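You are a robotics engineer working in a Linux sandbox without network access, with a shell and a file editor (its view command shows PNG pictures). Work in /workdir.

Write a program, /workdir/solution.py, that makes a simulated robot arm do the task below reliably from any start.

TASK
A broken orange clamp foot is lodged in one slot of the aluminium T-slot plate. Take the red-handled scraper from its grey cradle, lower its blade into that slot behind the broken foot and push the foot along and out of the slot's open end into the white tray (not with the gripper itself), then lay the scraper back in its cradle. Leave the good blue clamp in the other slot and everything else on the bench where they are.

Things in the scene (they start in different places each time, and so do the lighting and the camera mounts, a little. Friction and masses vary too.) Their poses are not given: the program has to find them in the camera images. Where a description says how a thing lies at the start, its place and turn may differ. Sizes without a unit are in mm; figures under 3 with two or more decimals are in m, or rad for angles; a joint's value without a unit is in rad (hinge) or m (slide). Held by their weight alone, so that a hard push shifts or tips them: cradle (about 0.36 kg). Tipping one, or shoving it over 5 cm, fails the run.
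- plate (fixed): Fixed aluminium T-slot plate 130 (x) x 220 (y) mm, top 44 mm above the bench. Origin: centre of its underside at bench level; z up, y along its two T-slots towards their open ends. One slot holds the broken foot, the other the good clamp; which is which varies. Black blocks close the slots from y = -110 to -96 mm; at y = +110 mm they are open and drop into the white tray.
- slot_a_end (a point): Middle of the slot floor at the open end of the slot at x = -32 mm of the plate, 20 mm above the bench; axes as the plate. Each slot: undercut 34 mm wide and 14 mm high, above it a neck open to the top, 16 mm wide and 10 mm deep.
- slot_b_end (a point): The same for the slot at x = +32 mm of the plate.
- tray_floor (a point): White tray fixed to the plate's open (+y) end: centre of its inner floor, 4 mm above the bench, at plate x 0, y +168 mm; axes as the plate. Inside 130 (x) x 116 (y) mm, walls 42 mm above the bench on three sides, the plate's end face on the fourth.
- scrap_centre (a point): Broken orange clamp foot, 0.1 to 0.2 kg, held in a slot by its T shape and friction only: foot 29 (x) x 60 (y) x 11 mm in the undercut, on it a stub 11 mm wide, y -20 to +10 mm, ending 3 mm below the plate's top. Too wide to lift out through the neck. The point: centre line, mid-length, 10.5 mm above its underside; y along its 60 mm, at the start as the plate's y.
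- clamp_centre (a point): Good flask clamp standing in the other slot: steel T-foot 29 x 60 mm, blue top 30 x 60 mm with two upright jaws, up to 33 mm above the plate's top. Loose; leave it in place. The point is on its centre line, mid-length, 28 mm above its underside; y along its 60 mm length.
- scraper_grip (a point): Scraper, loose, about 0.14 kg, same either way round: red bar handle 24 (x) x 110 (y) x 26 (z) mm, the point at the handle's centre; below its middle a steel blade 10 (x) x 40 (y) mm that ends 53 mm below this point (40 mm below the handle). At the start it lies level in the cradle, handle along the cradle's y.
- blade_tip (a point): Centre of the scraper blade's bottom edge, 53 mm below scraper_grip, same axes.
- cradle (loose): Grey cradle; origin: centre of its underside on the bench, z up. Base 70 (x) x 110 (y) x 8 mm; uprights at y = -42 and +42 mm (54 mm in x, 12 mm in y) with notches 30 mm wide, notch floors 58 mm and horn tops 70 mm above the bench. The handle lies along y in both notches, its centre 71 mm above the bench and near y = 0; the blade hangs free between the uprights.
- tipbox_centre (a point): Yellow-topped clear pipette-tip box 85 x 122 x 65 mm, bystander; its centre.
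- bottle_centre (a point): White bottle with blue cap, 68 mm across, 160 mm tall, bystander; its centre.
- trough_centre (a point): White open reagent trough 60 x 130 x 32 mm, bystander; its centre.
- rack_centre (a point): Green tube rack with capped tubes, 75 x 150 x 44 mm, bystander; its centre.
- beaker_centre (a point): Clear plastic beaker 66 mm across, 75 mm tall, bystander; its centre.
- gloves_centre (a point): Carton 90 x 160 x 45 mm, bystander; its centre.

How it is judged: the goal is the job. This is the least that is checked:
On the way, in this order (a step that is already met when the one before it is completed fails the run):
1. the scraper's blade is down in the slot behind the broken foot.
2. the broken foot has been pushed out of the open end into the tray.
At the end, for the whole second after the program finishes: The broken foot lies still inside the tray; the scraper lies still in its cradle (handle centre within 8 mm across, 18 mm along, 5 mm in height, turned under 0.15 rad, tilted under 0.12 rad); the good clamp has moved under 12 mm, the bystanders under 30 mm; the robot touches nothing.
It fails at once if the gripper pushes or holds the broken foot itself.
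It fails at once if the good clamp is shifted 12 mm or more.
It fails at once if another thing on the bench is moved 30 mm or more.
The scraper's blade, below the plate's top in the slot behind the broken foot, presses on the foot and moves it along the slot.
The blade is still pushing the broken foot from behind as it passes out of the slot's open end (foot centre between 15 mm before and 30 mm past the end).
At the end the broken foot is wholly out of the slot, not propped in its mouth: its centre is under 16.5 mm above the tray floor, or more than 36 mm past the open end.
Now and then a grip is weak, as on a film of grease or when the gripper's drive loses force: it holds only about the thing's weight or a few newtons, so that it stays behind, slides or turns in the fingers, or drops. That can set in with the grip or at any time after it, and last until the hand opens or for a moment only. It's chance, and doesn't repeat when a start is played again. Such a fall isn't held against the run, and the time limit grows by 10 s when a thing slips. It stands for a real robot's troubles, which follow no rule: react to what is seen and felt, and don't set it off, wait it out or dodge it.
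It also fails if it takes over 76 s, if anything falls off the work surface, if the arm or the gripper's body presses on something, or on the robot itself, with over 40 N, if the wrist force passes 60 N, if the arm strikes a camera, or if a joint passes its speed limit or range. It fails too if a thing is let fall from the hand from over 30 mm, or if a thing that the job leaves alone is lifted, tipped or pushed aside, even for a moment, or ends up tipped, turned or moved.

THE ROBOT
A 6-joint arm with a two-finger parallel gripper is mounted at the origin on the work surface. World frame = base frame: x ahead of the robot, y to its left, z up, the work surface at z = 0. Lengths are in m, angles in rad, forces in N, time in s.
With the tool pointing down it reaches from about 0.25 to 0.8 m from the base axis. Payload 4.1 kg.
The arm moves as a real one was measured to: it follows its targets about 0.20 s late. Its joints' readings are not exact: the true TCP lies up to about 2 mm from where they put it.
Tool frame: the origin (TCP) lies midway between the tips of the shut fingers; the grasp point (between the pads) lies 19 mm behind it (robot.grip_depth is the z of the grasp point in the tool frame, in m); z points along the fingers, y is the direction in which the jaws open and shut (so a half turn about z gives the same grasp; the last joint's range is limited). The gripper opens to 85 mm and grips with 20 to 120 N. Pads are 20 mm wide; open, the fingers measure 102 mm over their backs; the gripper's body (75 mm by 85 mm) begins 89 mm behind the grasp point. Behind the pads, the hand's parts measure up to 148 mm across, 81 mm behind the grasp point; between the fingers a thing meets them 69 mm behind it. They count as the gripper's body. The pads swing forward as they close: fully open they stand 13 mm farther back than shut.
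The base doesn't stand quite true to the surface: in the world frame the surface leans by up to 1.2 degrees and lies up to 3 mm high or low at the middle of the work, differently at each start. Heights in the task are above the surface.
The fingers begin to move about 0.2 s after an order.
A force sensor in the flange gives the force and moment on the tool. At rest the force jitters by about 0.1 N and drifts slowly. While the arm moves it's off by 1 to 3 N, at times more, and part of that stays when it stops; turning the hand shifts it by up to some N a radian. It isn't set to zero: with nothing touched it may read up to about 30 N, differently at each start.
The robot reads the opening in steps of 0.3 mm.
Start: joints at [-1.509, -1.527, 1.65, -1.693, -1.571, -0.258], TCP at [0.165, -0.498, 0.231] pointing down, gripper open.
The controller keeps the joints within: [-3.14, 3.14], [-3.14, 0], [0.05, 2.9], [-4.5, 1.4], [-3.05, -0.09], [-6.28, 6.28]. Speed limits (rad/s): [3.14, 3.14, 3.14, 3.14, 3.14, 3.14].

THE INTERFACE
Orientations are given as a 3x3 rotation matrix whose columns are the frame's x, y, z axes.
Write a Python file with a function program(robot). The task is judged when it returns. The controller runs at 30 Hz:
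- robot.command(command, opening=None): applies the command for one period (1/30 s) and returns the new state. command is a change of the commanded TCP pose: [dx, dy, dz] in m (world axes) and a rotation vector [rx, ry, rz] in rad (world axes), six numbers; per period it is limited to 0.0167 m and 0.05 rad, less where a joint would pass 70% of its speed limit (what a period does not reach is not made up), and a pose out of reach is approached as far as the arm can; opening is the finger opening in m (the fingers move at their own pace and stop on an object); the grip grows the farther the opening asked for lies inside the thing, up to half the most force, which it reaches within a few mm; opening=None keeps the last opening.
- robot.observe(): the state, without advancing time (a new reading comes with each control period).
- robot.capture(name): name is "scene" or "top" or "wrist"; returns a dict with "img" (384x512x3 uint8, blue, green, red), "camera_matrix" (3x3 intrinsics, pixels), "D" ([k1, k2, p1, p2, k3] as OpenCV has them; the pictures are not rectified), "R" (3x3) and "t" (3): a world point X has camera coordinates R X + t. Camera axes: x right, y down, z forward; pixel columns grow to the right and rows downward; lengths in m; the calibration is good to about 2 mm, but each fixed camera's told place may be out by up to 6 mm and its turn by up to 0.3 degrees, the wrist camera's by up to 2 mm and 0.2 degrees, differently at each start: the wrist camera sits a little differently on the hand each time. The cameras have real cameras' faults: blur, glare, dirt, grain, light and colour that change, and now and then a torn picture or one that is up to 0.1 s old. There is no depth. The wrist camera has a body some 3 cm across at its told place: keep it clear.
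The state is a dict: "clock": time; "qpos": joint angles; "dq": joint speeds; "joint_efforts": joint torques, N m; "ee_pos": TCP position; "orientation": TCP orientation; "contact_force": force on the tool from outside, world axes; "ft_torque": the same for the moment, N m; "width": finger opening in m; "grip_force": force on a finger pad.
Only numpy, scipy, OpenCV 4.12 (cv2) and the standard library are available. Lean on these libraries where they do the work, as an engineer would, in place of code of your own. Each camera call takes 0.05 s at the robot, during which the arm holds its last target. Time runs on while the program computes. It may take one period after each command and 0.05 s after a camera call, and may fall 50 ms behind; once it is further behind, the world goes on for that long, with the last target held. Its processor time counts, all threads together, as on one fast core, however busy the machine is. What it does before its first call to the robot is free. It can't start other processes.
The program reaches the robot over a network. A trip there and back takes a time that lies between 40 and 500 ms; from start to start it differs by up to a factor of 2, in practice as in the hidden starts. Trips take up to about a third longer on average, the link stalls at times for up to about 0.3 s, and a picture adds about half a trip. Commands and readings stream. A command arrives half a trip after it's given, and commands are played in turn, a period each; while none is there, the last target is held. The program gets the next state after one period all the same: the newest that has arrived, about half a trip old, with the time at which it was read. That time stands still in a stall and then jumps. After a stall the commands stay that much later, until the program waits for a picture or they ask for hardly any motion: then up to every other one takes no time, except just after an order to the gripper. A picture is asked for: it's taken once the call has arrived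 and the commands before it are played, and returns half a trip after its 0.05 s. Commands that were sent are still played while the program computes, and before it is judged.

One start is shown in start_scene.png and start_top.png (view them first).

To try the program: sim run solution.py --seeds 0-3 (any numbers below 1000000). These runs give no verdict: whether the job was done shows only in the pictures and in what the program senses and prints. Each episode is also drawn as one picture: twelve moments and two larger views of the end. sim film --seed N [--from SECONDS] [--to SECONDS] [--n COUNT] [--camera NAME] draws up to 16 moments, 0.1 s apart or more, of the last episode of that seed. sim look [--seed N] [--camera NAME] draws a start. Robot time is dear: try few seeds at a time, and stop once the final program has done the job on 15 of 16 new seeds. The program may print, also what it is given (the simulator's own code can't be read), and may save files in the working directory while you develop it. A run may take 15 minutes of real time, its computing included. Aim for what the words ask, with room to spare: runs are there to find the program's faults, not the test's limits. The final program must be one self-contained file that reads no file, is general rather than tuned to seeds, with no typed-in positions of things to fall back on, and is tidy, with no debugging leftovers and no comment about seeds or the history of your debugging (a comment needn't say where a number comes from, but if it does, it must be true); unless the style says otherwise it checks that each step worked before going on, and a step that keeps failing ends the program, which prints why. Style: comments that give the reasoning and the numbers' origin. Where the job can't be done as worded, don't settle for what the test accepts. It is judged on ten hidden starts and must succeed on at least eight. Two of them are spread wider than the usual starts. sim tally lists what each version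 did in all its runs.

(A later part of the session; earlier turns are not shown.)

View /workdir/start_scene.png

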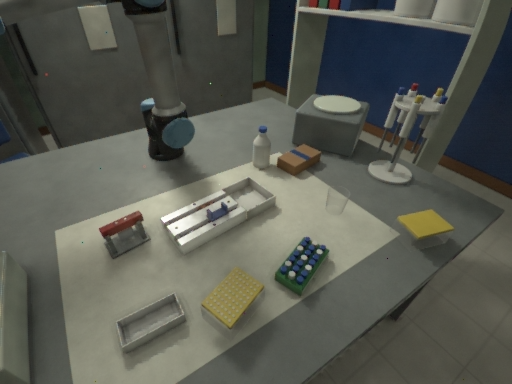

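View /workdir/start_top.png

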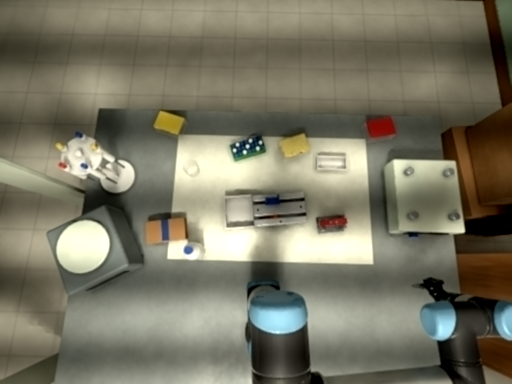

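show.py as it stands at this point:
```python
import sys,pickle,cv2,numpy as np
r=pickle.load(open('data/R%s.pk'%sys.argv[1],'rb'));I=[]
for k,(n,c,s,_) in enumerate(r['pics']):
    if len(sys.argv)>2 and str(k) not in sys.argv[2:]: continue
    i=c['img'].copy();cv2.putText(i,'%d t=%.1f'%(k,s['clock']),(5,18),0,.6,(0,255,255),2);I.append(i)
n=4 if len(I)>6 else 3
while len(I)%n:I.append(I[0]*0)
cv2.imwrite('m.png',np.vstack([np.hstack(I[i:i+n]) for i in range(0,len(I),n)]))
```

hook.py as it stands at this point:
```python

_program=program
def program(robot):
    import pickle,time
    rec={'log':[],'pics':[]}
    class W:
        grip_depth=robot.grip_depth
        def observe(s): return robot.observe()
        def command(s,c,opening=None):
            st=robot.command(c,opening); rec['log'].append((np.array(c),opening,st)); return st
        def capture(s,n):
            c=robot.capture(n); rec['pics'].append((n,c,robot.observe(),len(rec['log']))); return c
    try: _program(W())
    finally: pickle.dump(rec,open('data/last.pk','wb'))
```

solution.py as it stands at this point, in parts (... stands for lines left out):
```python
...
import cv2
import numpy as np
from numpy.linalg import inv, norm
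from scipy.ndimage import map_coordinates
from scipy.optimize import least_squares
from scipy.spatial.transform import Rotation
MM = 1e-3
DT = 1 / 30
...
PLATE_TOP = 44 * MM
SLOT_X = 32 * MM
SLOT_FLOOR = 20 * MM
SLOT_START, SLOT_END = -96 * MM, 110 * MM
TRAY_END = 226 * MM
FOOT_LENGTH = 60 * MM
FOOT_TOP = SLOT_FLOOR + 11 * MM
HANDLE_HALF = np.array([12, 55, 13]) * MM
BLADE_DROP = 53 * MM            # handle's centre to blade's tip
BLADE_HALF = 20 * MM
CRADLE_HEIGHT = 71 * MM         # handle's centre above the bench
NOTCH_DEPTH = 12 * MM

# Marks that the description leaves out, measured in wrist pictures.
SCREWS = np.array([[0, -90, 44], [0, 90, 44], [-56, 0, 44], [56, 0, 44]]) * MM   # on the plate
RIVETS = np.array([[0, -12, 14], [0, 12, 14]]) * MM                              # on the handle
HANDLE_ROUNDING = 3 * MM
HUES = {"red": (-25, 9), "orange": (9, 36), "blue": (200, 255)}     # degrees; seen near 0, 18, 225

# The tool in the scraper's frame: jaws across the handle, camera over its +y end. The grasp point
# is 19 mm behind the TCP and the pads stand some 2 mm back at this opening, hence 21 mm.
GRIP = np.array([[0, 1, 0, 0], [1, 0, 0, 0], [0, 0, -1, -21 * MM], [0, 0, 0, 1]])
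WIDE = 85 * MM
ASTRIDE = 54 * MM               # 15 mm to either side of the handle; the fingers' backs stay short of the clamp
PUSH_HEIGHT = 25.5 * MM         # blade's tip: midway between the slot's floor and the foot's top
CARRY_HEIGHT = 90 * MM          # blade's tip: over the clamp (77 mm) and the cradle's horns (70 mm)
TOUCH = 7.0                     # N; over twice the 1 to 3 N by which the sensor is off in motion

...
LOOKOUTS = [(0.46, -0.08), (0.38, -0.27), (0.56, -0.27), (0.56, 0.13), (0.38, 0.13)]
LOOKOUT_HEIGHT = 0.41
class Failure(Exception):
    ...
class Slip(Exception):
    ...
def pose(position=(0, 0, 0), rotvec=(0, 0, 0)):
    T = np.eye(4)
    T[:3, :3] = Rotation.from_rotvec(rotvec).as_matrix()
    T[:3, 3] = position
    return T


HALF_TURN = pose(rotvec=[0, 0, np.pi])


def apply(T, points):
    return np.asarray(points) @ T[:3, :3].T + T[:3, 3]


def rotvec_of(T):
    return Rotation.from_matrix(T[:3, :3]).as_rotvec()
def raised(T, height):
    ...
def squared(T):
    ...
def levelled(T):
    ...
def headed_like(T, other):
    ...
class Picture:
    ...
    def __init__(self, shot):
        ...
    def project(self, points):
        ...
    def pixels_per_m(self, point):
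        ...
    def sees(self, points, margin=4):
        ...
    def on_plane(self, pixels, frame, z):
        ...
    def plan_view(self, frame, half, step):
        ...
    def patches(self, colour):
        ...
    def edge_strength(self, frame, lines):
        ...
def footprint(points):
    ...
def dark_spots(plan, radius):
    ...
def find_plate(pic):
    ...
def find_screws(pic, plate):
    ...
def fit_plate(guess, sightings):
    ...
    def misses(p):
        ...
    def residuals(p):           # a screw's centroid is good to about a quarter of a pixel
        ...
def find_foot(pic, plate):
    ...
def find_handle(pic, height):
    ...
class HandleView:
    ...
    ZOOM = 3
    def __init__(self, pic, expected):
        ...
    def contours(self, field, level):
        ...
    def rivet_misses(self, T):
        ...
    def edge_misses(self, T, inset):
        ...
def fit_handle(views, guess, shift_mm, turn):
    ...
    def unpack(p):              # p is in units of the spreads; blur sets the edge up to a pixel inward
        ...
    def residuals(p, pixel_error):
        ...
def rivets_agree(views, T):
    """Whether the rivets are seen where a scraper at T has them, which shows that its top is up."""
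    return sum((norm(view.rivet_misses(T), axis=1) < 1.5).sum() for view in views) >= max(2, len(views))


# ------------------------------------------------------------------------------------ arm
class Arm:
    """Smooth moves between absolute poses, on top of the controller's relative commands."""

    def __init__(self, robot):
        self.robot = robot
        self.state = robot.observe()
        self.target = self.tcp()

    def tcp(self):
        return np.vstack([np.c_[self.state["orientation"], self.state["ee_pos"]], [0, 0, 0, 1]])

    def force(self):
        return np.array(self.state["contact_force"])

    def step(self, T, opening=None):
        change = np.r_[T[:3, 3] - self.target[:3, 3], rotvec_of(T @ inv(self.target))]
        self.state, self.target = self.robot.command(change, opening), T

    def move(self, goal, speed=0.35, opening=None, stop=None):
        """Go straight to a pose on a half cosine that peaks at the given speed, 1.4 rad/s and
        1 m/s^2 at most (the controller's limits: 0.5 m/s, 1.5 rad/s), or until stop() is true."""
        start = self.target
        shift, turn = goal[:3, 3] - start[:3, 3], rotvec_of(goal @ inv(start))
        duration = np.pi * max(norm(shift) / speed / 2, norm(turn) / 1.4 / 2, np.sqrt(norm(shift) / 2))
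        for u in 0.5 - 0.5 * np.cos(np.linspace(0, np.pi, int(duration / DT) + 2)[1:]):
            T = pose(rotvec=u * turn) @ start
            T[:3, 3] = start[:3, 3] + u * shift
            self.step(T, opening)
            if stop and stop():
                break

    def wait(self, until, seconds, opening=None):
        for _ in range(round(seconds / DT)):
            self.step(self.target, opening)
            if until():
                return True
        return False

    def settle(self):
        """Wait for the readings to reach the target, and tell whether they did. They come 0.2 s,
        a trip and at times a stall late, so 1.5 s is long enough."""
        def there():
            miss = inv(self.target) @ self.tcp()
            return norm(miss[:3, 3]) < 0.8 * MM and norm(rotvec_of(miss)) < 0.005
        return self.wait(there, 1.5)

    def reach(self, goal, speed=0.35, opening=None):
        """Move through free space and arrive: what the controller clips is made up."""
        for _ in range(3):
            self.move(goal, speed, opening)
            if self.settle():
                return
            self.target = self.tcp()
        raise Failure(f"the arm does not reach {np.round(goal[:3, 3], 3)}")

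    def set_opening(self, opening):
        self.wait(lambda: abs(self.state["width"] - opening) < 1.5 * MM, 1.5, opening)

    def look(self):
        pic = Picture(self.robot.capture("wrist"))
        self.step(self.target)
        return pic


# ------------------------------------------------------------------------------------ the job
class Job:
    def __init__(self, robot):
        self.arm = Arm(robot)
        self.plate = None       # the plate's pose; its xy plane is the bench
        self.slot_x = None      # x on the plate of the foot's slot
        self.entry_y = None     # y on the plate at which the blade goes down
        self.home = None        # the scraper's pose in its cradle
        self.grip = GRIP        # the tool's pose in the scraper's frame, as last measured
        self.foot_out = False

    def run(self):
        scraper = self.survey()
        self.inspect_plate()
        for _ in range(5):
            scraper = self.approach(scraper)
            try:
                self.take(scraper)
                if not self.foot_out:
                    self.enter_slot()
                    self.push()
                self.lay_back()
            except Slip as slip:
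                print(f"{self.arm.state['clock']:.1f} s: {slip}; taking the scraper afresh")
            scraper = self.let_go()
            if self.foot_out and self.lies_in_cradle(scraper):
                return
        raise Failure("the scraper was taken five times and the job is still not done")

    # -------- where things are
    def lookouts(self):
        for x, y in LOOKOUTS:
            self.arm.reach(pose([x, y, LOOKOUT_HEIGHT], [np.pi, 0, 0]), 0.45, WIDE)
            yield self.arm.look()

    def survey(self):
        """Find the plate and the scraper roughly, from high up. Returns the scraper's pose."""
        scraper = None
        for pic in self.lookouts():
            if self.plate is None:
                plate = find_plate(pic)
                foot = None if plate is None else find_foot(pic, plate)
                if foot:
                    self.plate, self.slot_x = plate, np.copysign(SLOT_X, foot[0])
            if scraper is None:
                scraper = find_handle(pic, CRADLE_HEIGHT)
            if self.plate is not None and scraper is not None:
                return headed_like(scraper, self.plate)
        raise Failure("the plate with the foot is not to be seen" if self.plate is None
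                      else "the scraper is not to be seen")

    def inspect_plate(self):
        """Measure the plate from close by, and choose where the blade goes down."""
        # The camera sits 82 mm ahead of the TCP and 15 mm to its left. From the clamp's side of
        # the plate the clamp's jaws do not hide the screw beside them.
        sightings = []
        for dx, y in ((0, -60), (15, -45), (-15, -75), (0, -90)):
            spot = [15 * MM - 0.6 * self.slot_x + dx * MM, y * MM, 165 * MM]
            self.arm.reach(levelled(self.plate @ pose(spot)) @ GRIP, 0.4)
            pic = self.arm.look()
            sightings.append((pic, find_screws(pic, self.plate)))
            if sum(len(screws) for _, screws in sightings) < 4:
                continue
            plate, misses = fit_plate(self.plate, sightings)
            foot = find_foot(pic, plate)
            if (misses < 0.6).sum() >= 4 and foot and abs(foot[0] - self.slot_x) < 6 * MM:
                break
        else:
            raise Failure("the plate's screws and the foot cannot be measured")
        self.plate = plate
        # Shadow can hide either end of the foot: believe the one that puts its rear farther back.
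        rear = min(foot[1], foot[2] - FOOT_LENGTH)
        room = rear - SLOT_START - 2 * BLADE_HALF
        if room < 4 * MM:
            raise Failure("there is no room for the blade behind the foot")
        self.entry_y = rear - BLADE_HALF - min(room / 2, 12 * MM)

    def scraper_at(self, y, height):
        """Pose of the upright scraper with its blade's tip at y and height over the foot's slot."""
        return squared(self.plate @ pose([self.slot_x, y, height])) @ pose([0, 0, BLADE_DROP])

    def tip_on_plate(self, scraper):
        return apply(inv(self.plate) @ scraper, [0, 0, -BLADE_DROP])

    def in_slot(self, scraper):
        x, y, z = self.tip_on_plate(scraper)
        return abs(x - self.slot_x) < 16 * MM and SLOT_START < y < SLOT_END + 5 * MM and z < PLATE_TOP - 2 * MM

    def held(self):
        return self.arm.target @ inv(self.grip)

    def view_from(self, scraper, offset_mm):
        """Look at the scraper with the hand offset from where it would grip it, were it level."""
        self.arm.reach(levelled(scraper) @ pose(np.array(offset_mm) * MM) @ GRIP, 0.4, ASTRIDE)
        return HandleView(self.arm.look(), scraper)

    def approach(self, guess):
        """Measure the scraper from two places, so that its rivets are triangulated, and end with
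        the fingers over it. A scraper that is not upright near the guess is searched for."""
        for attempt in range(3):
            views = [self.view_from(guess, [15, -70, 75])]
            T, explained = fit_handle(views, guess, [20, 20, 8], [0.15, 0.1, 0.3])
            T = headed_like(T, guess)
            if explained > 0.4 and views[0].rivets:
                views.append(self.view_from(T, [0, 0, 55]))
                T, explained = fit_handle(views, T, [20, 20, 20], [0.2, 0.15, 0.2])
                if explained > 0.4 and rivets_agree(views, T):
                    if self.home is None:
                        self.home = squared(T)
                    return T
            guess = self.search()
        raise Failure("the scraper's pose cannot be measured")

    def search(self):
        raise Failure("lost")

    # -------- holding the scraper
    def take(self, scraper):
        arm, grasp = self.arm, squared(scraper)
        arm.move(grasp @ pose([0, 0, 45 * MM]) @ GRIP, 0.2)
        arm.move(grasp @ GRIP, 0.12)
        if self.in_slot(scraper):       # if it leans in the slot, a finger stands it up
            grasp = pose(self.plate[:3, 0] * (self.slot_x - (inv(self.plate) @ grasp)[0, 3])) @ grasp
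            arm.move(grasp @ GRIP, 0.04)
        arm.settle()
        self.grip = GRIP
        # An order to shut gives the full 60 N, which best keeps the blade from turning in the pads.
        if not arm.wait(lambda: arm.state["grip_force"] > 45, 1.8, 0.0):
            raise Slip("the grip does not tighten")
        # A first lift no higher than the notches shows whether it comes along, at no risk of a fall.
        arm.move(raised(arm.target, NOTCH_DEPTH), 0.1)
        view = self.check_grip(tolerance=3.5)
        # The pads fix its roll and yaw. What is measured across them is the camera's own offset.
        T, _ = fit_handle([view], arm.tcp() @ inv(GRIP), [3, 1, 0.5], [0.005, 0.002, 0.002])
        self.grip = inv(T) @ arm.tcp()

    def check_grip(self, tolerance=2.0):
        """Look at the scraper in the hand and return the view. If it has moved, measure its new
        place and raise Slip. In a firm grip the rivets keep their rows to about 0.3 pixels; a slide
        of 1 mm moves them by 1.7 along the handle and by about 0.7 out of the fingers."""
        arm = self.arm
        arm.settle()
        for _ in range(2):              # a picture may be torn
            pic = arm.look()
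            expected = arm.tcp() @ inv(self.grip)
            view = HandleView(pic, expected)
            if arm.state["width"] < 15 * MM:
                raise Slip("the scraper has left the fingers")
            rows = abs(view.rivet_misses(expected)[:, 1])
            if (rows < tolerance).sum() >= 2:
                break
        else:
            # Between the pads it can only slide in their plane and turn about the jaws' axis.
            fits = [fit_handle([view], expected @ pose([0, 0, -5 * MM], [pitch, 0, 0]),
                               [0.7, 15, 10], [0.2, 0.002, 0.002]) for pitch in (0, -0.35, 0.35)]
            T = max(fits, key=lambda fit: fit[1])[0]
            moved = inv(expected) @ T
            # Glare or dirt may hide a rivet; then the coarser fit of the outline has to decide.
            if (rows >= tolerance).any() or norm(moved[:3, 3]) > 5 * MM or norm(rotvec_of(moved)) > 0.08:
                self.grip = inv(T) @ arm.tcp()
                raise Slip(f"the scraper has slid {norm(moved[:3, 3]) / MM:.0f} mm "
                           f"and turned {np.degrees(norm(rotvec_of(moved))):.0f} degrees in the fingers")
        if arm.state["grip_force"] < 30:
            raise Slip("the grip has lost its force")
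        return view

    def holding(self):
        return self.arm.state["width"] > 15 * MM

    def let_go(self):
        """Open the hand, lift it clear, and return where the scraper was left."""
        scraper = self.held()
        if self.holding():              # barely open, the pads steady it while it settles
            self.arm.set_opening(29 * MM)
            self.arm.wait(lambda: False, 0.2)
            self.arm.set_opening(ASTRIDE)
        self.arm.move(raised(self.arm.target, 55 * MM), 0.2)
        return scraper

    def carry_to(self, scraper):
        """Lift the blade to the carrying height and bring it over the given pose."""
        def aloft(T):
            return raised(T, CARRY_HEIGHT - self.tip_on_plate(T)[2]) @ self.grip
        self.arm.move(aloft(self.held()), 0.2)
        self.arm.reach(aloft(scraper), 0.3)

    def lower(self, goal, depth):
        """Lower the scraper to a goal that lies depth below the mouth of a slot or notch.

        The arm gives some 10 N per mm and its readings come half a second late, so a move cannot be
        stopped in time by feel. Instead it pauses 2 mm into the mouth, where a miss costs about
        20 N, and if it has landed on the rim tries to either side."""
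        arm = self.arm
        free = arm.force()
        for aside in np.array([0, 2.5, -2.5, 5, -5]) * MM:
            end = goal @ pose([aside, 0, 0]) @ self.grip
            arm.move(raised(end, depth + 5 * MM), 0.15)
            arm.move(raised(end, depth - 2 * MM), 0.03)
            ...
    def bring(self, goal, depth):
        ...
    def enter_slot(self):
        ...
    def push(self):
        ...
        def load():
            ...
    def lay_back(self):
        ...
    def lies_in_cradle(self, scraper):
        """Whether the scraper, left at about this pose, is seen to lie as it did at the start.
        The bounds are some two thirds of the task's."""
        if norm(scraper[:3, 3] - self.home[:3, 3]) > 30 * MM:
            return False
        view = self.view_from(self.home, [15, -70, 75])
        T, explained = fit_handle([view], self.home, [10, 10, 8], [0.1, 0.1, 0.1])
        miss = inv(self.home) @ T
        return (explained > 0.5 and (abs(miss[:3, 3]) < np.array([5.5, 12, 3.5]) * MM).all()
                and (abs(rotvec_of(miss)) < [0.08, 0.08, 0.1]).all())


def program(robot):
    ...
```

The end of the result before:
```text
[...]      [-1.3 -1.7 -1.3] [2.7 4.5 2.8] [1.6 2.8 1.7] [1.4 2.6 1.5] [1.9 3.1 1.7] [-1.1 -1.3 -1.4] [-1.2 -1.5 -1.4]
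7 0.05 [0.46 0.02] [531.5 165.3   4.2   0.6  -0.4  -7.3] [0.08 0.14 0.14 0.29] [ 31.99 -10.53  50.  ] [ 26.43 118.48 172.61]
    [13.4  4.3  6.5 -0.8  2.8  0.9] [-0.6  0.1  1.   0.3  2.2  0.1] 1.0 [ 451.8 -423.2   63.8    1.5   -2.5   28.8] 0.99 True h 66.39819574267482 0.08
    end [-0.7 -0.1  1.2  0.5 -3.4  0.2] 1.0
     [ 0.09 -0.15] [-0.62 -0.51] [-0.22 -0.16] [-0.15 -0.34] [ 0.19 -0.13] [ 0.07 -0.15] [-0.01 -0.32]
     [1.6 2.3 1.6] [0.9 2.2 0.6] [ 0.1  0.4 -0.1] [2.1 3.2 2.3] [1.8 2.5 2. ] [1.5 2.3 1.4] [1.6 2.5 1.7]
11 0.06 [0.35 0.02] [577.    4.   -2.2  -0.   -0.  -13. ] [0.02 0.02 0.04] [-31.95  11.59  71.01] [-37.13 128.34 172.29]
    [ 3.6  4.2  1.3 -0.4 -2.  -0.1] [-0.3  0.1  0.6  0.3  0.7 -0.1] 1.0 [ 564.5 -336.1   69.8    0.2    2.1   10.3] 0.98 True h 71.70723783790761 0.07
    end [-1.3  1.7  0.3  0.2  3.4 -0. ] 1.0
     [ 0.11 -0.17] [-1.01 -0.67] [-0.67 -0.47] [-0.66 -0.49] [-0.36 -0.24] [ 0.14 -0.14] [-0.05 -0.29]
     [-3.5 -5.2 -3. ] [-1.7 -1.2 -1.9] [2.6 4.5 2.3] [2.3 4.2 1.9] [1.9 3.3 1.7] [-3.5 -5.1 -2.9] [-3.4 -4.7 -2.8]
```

```bash
cd /workdir; python3 - <<'E'
s=open('solution.py').read()
s=s.replace('''        for attempt in range(3):
            views = [self.view_from(guess, [15, -70, 75])]
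            T, explained = fit_handle(views, guess, [20, 20, 8], [0.15, 0.1, 0.3])
''','''        # At the start it lies as level as the bench; after a slip it may be pitched or rolled.
        turn = [0.012, 0.012, 0.3] if self.home is None else [0.15, 0.1, 0.3]
        for _ in range(3):
            views = [self.view_from(guess, [15, -70, 75])]
            T, explained = fit_handle(views, guess, [20, 20, 8], turn)
''').replace("[20, 20, 20], [0.2, 0.15, 0.2])","[20, 20, 20], turn)")
s=s.replace('''[10, 10, 8], [0.1, 0.1, 0.1])''','''[10, 10, 8], [0.1, 0.015, 0.1])''')
s=s.replace('''The bounds are some two thirds of the task's."""''','''The bounds are some two thirds of the task's. Roll hardly shows from above, but a handle
        rolled onto a horn lies high and off centre."""''')
open('solution.py','w').write(s)
E
cat > hook.py <<'E'

# ---- development wrapper: recording, tracing, injected faults
np.set_printoptions(suppress=True,precision=1,linewidth=200,legacy="1.25")
f6=lambda T:np.round(np.r_[T[:3,3]*1e3,np.degrees(rotvec_of(T))],1)
_program=program
H={'n':0,'on':None,'seen':{}}
def _trace(name):
    f=getattr(Job,name)
    def g(self,*a,**k):
        H['seen'][name]=H['seen'].get(name,0)+1
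        if FAULT and FAULT[0]==name and FAULT[1]==H['seen'][name]: H['on']=H['n']+int(FAULT[2]*30)
        t=self.arm.state['clock'];r=f(self,*a,**k)
        if VERBOSE and name not in('carry_to','lower'): print('  %.1f-%.1f %s'%(t,self.arm.state['clock'],name),f6(r) if isinstance(r,np.ndarray) else r if r is not None else '', f6(self.grip@inv(GRIP)) if name=='take' else '')
        return r
    setattr(Job,name,g)
for _n in 'survey inspect_plate approach search take enter_slot push lay_back let_go lies_in_cradle carry_to lower stand_up'.split():
    if hasattr(Job,_n): _trace(_n)
def program(robot):
    import pickle
    rec={'log':[],'pics':[]}
    class W:
        grip_depth=robot.grip_depth; want=None; st=None
        def observe(s): return s.fake(robot.observe())
        def fake(s,st):
            if H['on'] is not None and H['n']>=H['on'] and st['width']>.015: st=dict(st,grip_force=60.) if st['grip_force']>0.01 else st
            return st
        def command(s,c,opening=None):
            H['n']+=1
            if opening is not None: s.want=opening
            o=s.want
            if H['on'] is not None and H['n']>=H['on']:
                if H['n']>H['on']+FAULT[4]*30 or (s.want>.026 and H.get('did')): H['on']=None
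                elif s.want<.02: o=FAULT[3];H['did']=1
            st=robot.command(c,o); rec['log'].append((np.array(c),o,st)); return s.fake(st)
        def capture(s,n):
            c=robot.capture(n); rec['pics'].append((n,c,robot.observe(),len(rec['log']))); return c
    try: _program(W())
    finally: pickle.dump(rec,open('data/last.pk','wb'))
E
cat > go.sh <<'E'
#!/bin/bash
# usage: go.sh FAULT VERBOSE seeds...   FAULT=(method, nth call, delay s, opening, duration s)
f=$1; v=$2; shift 2
(cat solution.py; echo "FAULT=$f; VERBOSE=$v"; cat hook.py) > dev.py
for s in "$@"; do rm -f data/last.pk; sim run dev.py --seeds $s | grep -v "^1 run\|printed:"| sed 's/(forces smoothed.*limit)//'; mv data/last.pk data/R$s.pk; done
E
mkdir -p old; mv data/R*.pk old/; ./go.sh None 1 2 20;  ./go.sh None 0 21 22 23 24
```

```text
seed 2: ran (38.2 s)
  peaks : {'wrist_N': 5.54, 'joint_speed': 0.41}
      0.0-2.9 survey [ 612.3 -261.4   71.     0.     0.    27.2] 
      2.9-5.6 inspect_plate  
      5.6-9.5 approach [ 610.9 -267.1   66.     0.8   -0.2   27.1] 
      9.5-13.0 take  [-0.3 -0.1  0.2  0.   0.   0. ]
      13.0-18.3 enter_slot  
      18.3-25.0 push  
      25.0-33.0 lay_back  
      33.0-34.9 let_go [ 610.9 -267.1   67.5    0.7    0.2   27.1] 
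      34.9-36.7 lies_in_cradle True 
    Done: the foot lies in the tray and the scraper in its cradle.
seed 2 drawn, picture: /workdir/pics/film_13_2.png
seed 20: ran (50.54 s, 0.07 s of it while the program computed)
  peaks : {'wrist_N': 7.92, 'joint_speed': 0.39}
      0.0-2.9 survey [ 430.8 -349.5   71.     0.     0.    17.5] 
      2.9-5.8 inspect_plate  
      5.8-10.4 approach [ 424.4 -350.3   76.    -0.2    0.3   18.5] 
    14.4 s: the scraper has slid 11 mm and turned 2 degrees in the fingers; taking the scraper afresh
      14.4-16.4 let_go [ 423.8 -349.    76.7    1.5    0.2   18.6] 
      16.4-19.9 approach [ 423.1 -350.1   76.1   -0.7    2.    18.6] 
      19.9-23.3 take  [ 0.2 -0.4  0.3 -0.1  0.   0. ]
      23.3-29.2 enter_slot  
      29.2-36.8 push  
      36.8-45.2 lay_back  
      45.2-47.2 let_go [ 424.4 -350.3   77.5   -0.2   -0.    18.5] 
      47.2-48.9 lies_in_cradle True 
    Done: the foot lies in the tray and the scraper in its cradle.
seed 20 drawn, picture: /workdir/pics/film_14_20.png
seed 21: ran (38.91 s)
  peaks : {'wrist_N': 7.19, 'joint_speed': 0.34}
    Done: the foot lies in the tray and the scraper in its cradle.
seed 21 drawn, picture: /workdir/pics/film_15_21.png
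seed 22: ran (35.42 s, 0.06 s of it while the program computed)
  peaks : {'wrist_N': 5.31, 'joint_speed': 0.39}
    Done: the foot lies in the tray and the scraper in its cradle.
seed 22 drawn, picture: /workdir/pics/film_16_22.png
seed 23: ran (39.26 s, 0.07 s of it while the program computed)
  peaks : {'wrist_N': 6.85, 'joint_speed': 0.35}
    Done: the foot lies in the tray and the scraper in its cradle.
seed 23 drawn, picture: /workdir/pics/film_17_23.png
seed 24: ran (41.18 s, 0.08 s of it while the program computed)
  peaks : {'wrist_N': 7.62, 'joint_speed': 0.36}
    Done: the foot lies in the tray and the scraper in its cradle.
seed 24 drawn, picture: /workdir/pics/film_18_24.png
```

```bash
cd /workdir; ./go.sh "('push',1,0.5,0.0238,99)" 1 30; ./go.sh "('carry_to',1,1.3,0.026,0.6)" 0 31;  ./go.sh "('carry_to',1,1.9,0.026,0.6)" 0 32; ./go.sh "('carry_to',1,2.5,0.026,0.6)" 0 33; ./go.sh "('carry_to',2,1.7,0.026,0.6)" 0 34; python3 - <<'E'
import cv2,glob,numpy as np
I=[cv2.imread(glob.glob('pics/film_*_%d.png'%s)[-1])[675:] for s in (31,32,33,34)]
cv2.imwrite('m.png',np.vstack(I))
E
```

View /workdir/m.png

```text
seed 30: ran (39.08 s, 0.07 s of it while the program computed)
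  peaks : {'wrist_N': 7.45, 'joint_speed': 0.42}
      0.0-2.9 survey [ 470.9 -356.4   71.     0.     0.     6.8] 
      2.9-6.0 inspect_plate  
      6.0-10.2 approach [ 464.7 -361.3   72.1   -0.1   -0.2    6.8] 
      10.2-13.7 take  [ 0.3 -0.2  0.1 -0.1  0.   0. ]
      13.7-19.5 enter_slot  
      19.5-25.9 push  
      25.9-33.8 lay_back  
      33.8-35.7 let_go [ 464.7 -361.3   73.6   -0.1   -0.     6.8] 
      35.7-37.5 lies_in_cradle True 
    Done: the foot lies in the tray and the scraper in its cradle.
seed 30 drawn, picture: /workdir/pics/film_19_30.png
seed 31: ran (22.06 s, 0.07 s of it while the program computed)
  peaks : {'wrist_N': 8.67, 'joint_speed': 0.4}
    18.1 s: the scraper has left the fingers; taking the scraper afresh
    Stopped: lost.
seed 31 drawn, picture: /workdir/pics/film_20_31.png
seed 32: ran (20.69 s)
  peaks : {'wrist_N': 5.09, 'joint_speed': 0.35}
    17.0 s: the scraper has left the fingers; taking the scraper afresh
    Stopped: lost.
seed 32 drawn, picture: /workdir/pics/film_21_32.png
seed 33: ran (45.72 s, 0.31 s of it while the program computed)
  peaks : {'wrist_N': 5.21, 'joint_speed': 0.38}
    19.8 s: the scraper has slid 58 mm and turned 5 degrees in the fingers; taking the scraper afresh
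    Done: the foot lies in the tray and the scraper in its cradle.
seed 33 drawn, picture: /workdir/pics/film_22_33.png
seed 34: ran (43.9 s)
  peaks : {'wrist_N': 7.65, 'joint_speed': 0.41}
    28.4 s: the scraper has left the fingers; taking the scraper afresh
    Done: the foot lies in the tray and the scraper in its cradle.
seed 34 drawn, picture: /workdir/pics/film_23_34.png
```

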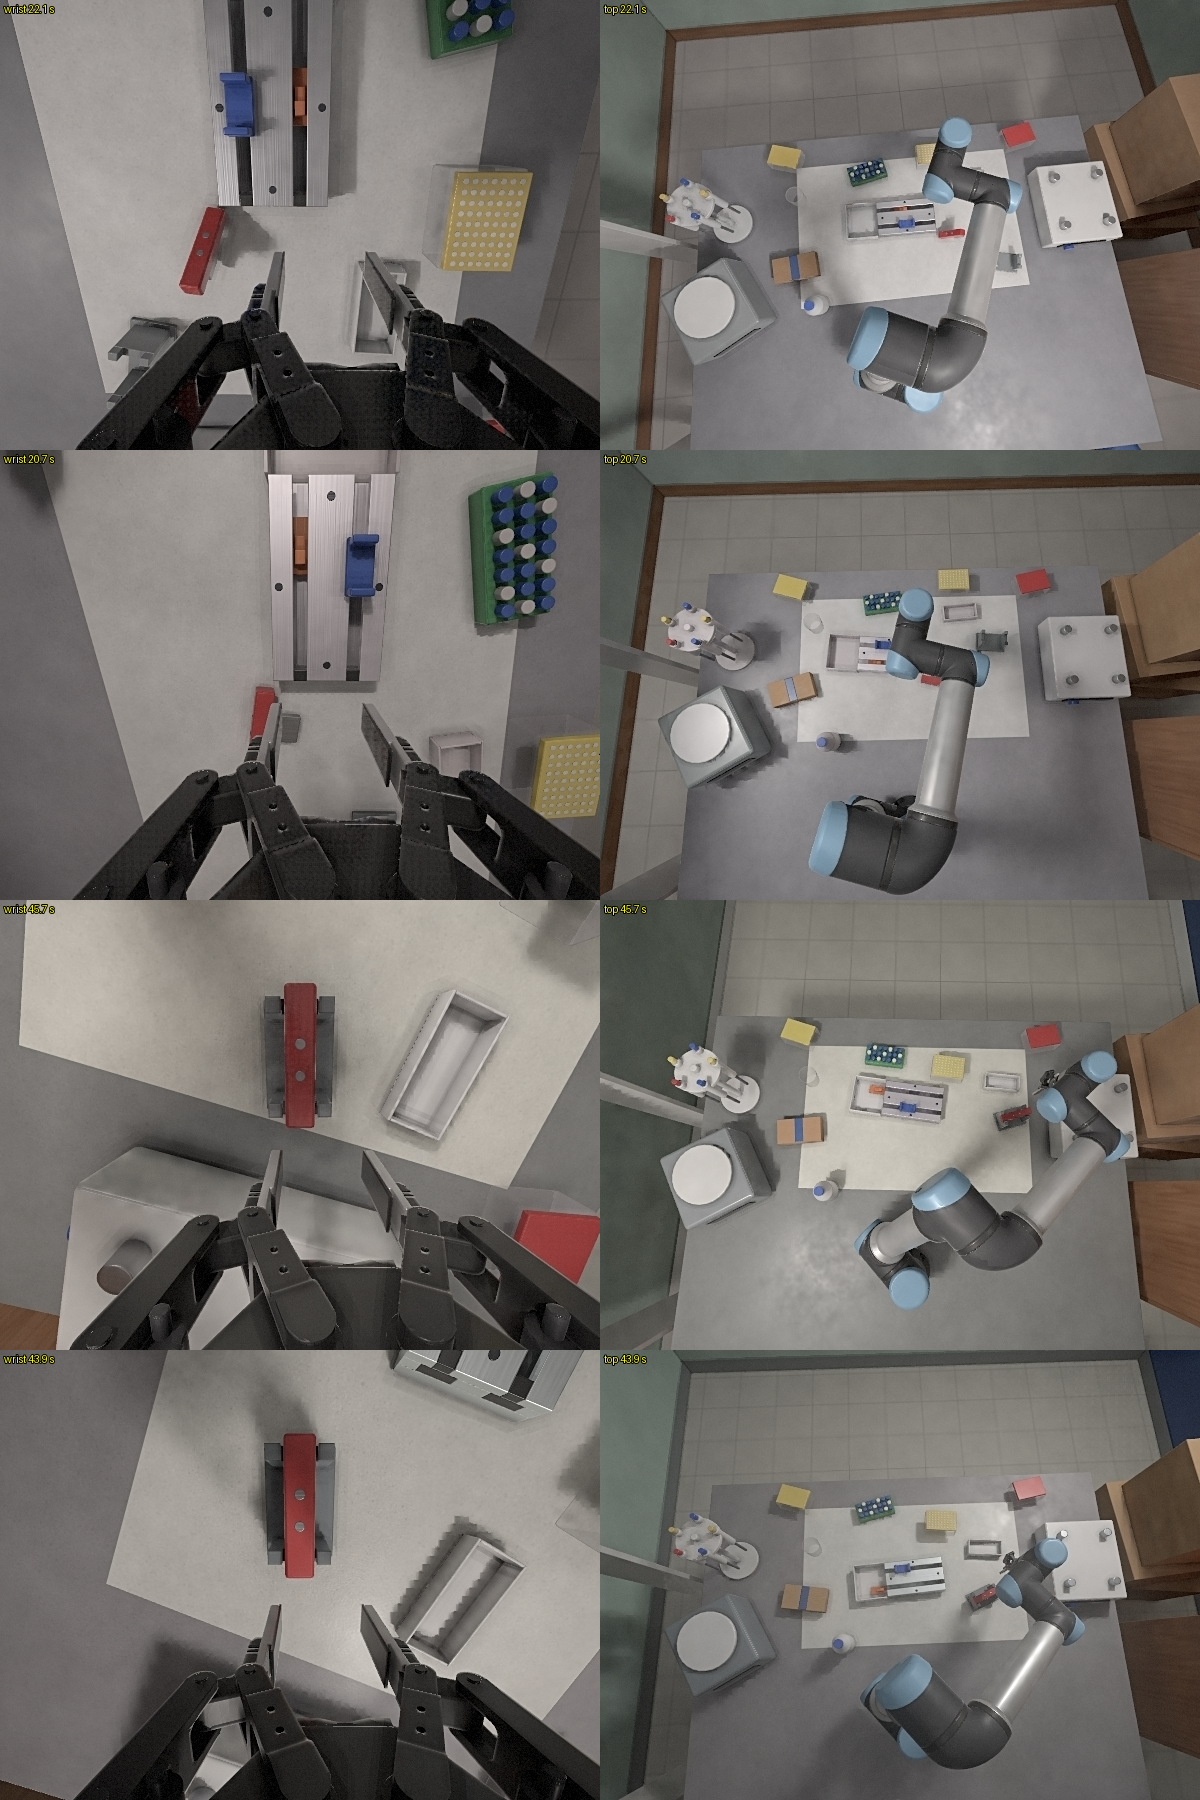

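```bash
cd /workdir; python3 - <<'E'
import pickle,numpy as np
r=pickle.load(open('data/R30.pk','rb'))
print([(round(s['clock'],1),o,round(s['width']*1e3,1),round(s['grip_force'],1)) for c,o,s in r['log'][::25] if 18<s['clock']<25])
s=open('solution.py').read()
s=s.replace('''# The tool in the scraper's frame: jaws across the handle, camera over its +y end. The grasp point
# is 19 mm behind the TCP and the pads stand some 2 mm back at this opening, hence 21 mm.
''','''# The tool in the scraper's frame: jaws across the handle, camera over its +y end, and the handle's
# centre 2 mm deeper than the grasp point, which is 19 mm behind the TCP.
''')
a=s.index('        for _ in range(5):\n            scraper = self.approach');b=s.index('    # -------- where things are')
s=s[:a]+'''        for _ in range(7):
            measured = self.approach(scraper)
            if measured is None:
                scraper = self.search()
            else:
                try:
                    self.take(measured)
                    if not self.foot_out:
                        self.enter_slot()
                        self.push()
                    self.lay_back()
                except Slip as slip:
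                    print(f"At {self.arm.state['clock']:.1f} s {slip}.")
                scraper = self.let_go()
            if self.foot_out and self.lies_in_cradle(scraper):
                return
        raise Failure("the scraper keeps slipping or does not settle in its cradle")

'''+s[b:]
a=s.index('    def approach(self');b=s.index('    # -------- holding the scraper')
s=s[:a]+'''    def approach(self, guess):
        """Measure the scraper from two places, so that its rivets are triangulated, and end with
        the fingers over it. Returns its pose, or None if it is not upright near the guess."""
        # At the start it lies as level as the bench; after a slip it may be pitched or rolled.
        turn = [0.012, 0.012, 0.3] if self.home is None else [0.15, 0.1, 0.3]
        for aside, back in ((15, -70), (5, -50)):       # another angle gets round glare and dirt
            views = [self.view_from(guess, [aside, back, 75])]
            T, explained = fit_handle(views, guess, [20, 20, 8], turn)
            if not len(views[0].edge):
                break
            if explained > 0.4 and views[0].rivets:
                views.append(self.view_from(T, [0, 0, 55]))
                T, explained = fit_handle(views, T, [20, 20, 20], turn)
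                if explained > 0.4 and rivets_agree(views, T):
                    if self.home is None:
                        self.home = squared(T)
                    return T
        if self.home is None:
            raise Failure("the scraper in its cradle cannot be measured")
        return None

    def search(self):
        """Find the fallen scraper, stand it up if need be, and return its rough pose."""
        for pic in self.lookouts():
            guess = find_handle(pic, PLATE_TOP)
            if guess is not None:
                break
        else:
            raise Failure("the fallen scraper is not to be seen")
        guess = headed_like(guess, self.plate)
        # Its height is unknown now. Two views from either side, 120 mm apart, give it.
        pics = [self.view_from(guess, [aside, -70, 140]).pic for aside in (-45, 75)]
        pairs = [[find_handle(pic, height) for pic in pics] for height in np.arange(10, 111, 10) * MM]
        pairs = [(a, b) for a, b in pairs if a is not None and b is not None]
        if not pairs:
            raise Failure("the fallen scraper cannot be measured")
        guess = headed_like(min(pairs, key=lambda pair: norm(pair[0][:3, 3] - pair[1][:3, 3]))[0], guess)
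        views = [HandleView(pic, guess) for pic in pics]
        T, _ = fit_handle(views, guess, [15, 15, 15], [0.2, 0.2, 0.1])
        if rivets_agree(views, T) and T[2, 2] > np.cos(np.radians(45)):
            return T

        # No rivets on top: it lies on its side. The blade's outline shows which way it points.
        rims = np.array([[(-17, -20), (-51, -20)], [(-17, 20), (-51, 20)], [(-53, -18), (-53, 18)]]) * MM
        T, _ = fit_handle(views, squared(T) @ ON_SIDE, [10, 10, 10], [0.1, 0.1, 0.1])
        level = squared(T)
        ways = [level, level @ HALF_TURN]
        blade = [sum(pic.edge_strength(way @ HALF_TURN, rims) or 0 for pic in pics) for way in ways]
        print(blade, f6(inv(self.plate) @ T), f6(level))
        if max(blade) < 1.5 * min(blade):
            raise Failure("the fallen scraper's blade is not to be seen")
        self.stand_up(ways[np.argmax(blade)] @ ON_SIDE)
        return self.home

    def stand_up(self, lying):
        """Put a scraper that lies on its side (its x up) back in the cradle.

        No finger gets under it, so it is gripped from the handle's top to the blade's tip, 66 mm.
        Standing it quite upright would lay the hand on the bench; tilted by 55 degrees the hand
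        clears, and from the last 35 degrees the handle rolls into the notches by its weight."""
        arm = self.arm
        # At this opening the fingertips stand 6 mm behind the TCP, and so end 3 mm over the bench.
        grip = pose([-15.5 * MM, 0, -20 * MM]) @ ON_SIDE.T @ pose(rotvec=[np.pi, 0, 0]) @ pose(rotvec=[0, 0, np.pi / 2])
        if (lying @ grip)[:3, 0] @ arm.target[:3, 0] < 0:
            grip = grip @ HALF_TURN
        self.check_room(lying @ grip, WIDE)
        arm.reach(raised(lying @ grip, 70 * MM), 0.3, WIDE)
        arm.move(lying @ grip, 0.1)
        arm.settle()
        arm.wait(lambda: arm.state["grip_force"] > 45, 1.8, 0.0)
        if abs(arm.state["width"] - (BLADE_DROP + HANDLE_HALF[2])) < 8 * MM:
            # The hand comes from the robot's side of the cradle, where the arm has reach to spare.
            cradle = self.home if self.home[:3, 0] @ self.home[:3, 3] < 0 else self.home @ HALF_TURN
            # Rolled by 35 degrees the handle reaches 3.5 mm lower; 8 mm leaves it clear of the notches.
            end = raised(cradle, 8 * MM) @ pose(rotvec=[0, -np.radians(35), 0]) @ grip
            arm.move(raised(arm.target, 110 * MM), 0.3)
            arm.move(raised(cradle, 70 * MM) @ ON_SIDE @ grip, 0.3)
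            arm.reach(raised(end, 60 * MM), 0.3)
            arm.move(end, 0.08)
            arm.settle()
        arm.set_opening(WIDE)
        arm.wait(lambda: False, 0.3)
        arm.move(arm.target @ pose([0, 0, -90 * MM]), 0.2)
        arm.move(raised(arm.target, 50 * MM))

    def check_room(self, tool, opening):
        """Stop rather than bring a finger down on the plate, the tray or the cradle."""
        tips = apply(tool, [(x, side * (opening / 2 + y), -6 * MM)      # pads 20 mm wide, fingers 8.5 mm thick
                            for side in (-1, 1) for x in (-10 * MM, 10 * MM) for y in (0, 8.5 * MM)])
        x, y, z = apply(inv(self.plate), tips).T
        on_plate = (abs(x) < 67 * MM) & (y > -SLOT_END) & (y < TRAY_END) & (z < PLATE_TOP - 2 * MM)
        x, y, z = abs(apply(inv(self.home), tips)).T
        on_cradle = (x < 27 * MM) & (abs(y - 42 * MM) < 6 * MM) & (tips[:, 2] < self.home[2, 3])
        if on_plate.any() or on_cradle.any():
            raise Failure("the fallen scraper lies where the fingers have no room")

'''+s[b:]
s=s.replace('''HALF_TURN = pose(rotvec=[0, 0, np.pi])
''','''HALF_TURN = pose(rotvec=[0, 0, np.pi])
ON_SIDE = pose(rotvec=[0, -np.pi / 2, 0])       # rolls the scraper so that its x is up and its blade along +x
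''')
s=s.replace('''        grip = pose([-15.5 * MM, 0, -20 * MM]) @ ON_SIDE.T @ pose(rotvec=[np.pi, 0, 0]) @ pose(rotvec=[0, 0, np.pi / 2])
''','''        grip = np.array([[0, 0, -1, -15.5 * MM], [1, 0, 0, 0], [0, -1, 0, -20 * MM], [0, 0, 0, 1]])
''')
s=s.replace("[[(-17, -20), (-51, -20)], [(-17, 20), (-51, 20)], [(-53, -18), (-53, 18)]]","[[(20, -20), (51, -20)], [(20, 20), (51, 20)], [(53, -18), (53, 18)]]").replace("pic.edge_strength(way @ HALF_TURN, rims)","pic.edge_strength(way, rims)")
s=s.replace('''            self.arm.set_opening(ASTRIDE)
        self.arm.move''','''            self.arm.set_opening(ASTRIDE)
        else:                           # if it fell here, it stands in the slot or, 2 mm lower, in the cradle
            scraper = raised(levelled(scraper), SLOT_FLOOR - self.tip_on_plate(scraper)[2])
        self.arm.move''')
s=s.replace('''        arm, grasp = self.arm, squared(scraper)
''','''        arm, grasp = self.arm, squared(scraper)
        self.check_room(grasp @ GRIP, ASTRIDE)
''')
s=s.replace('''        duration = np.pi''','''        if abs(self.state["qpos"][5] - turn[2]) > 6 and norm(turn) > 0.3:
            turn *= 1 - 2 * np.pi / norm(turn)      # the last joint ends at 6.28: go the other way round
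        duration = np.pi''')
open('solution.py','w').write(s)
E
./go.sh "('carry_to',1,1.3,0.026,0.6)" 1 31;  ./go.sh "('carry_to',1,1.9,0.026,0.6)" 1 32; python3 show.py 32
```

View /workdir/m.png

```text
[(18.6, 0.0, 21.6, 60.4), (19.5, 0.0, 21.6, 60.4), (20.3, 0.0238, 21.6, 60.4), (21.6, 0.0238, 23.9, 6.9), (22.5, 0.0238, 23.9, 6.9), (23.8, 0.0238, 23.9, 6.9), (24.6, 0.0238, 23.9, 6.9)]
seed 31: stopped at 76.00 s: out of time (76.0 s, 0.33 s of it while the program computed)
  peaks : {'wrist_N': 22.86, 'joint_speed': 0.5}
      0.0-2.9 survey [ 370.4 -366.4   71.     0.     0.   -12.8] 
      2.9-5.7 inspect_plate  
      5.7-10.5 approach [ 364.  -369.6   65.7    0.5    0.3  -11.9] 
      10.5-14.2 take  [-1.3 -0.2  0.2 -0.2  0.   0. ]
    At 18.0 s the scraper has left the fingers.
      18.0-18.5 let_go [605.8 -60.   75.3   0.    0.   -0.4] 
      18.5-20.4 approach  
    [0.03619957, 1.0733151] [ -33.9 -225.2   11.4   11.9  -96.    12.3] [ 538.8 -234.1   11.5   -0.7   -0.1   14.7]
      28.4-40.0 stand_up  
      20.4-40.0 search [ 364.  -369.6   65.7    0.5   -0.   -11.9] 
      40.0-44.0 approach [ 361.3 -367.    65.8    0.8    2.5  -12.6] 
      44.0-47.6 take  [-1.4 -0.1  0.2 -0.2  0.   0. ]
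      47.6-54.5 enter_slot  
      54.5-63.8 push  
      63.8-73.2 lay_back  
      73.2-75.1 let_go [ 364.  -369.6   67.2    0.5   -0.   -11.9] 
seed 31 drawn, picture: /workdir/pics/film_24_31.png
seed 32: ran (74.8 s, 0.15 s of it while the program computed)
  peaks : {'wrist_N': 24.69, 'joint_speed': 0.62}
      0.0-2.8 survey [ 638.6 -332.8   71.     0.     0.    -4.9] 
      2.8-5.5 inspect_plate  
      5.5-10.0 approach [ 633.2 -336.3   74.1    0.5   -0.    -4.9] 
      10.0-13.4 take  [ 0.5 -0.2  0.2 -0.   0.   0. ]
    At 17.0 s the scraper has left the fingers.
      17.0-17.5 let_go [552.2  53.4  76.2   0.    0.   -4.7] 
      17.5-19.2 approach  
    [0.6638241, 0.039812088] [ -86.5 -184.4   12.7   -6.3  -87.6   -7.6] [ 484.2 -107.1   15.4    0.8   -0.1  -13.6]
      26.3-39.9 stand_up  
      19.2-39.9 search [ 633.2 -336.3   74.1    0.5   -0.    -4.9] 
      39.9-46.2 approach [ 632.1 -330.9   74.     0.7    0.5   -4.8] 
      46.2-49.6 take  [ 0.5 -0.1  0.1 -0.   0.   0. ]
      49.6-55.6 enter_slot  
      55.6-61.5 push  
      61.5-69.7 lay_back  
      69.7-71.5 let_go [ 633.2 -336.3   75.6    0.5   -0.    -4.9] 
      71.5-73.3 lies_in_cradle True 
    Done: the foot lies in the tray and the scraper in its cradle.
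seed 32 drawn, picture: /workdir/pics/film_25_32.png
```

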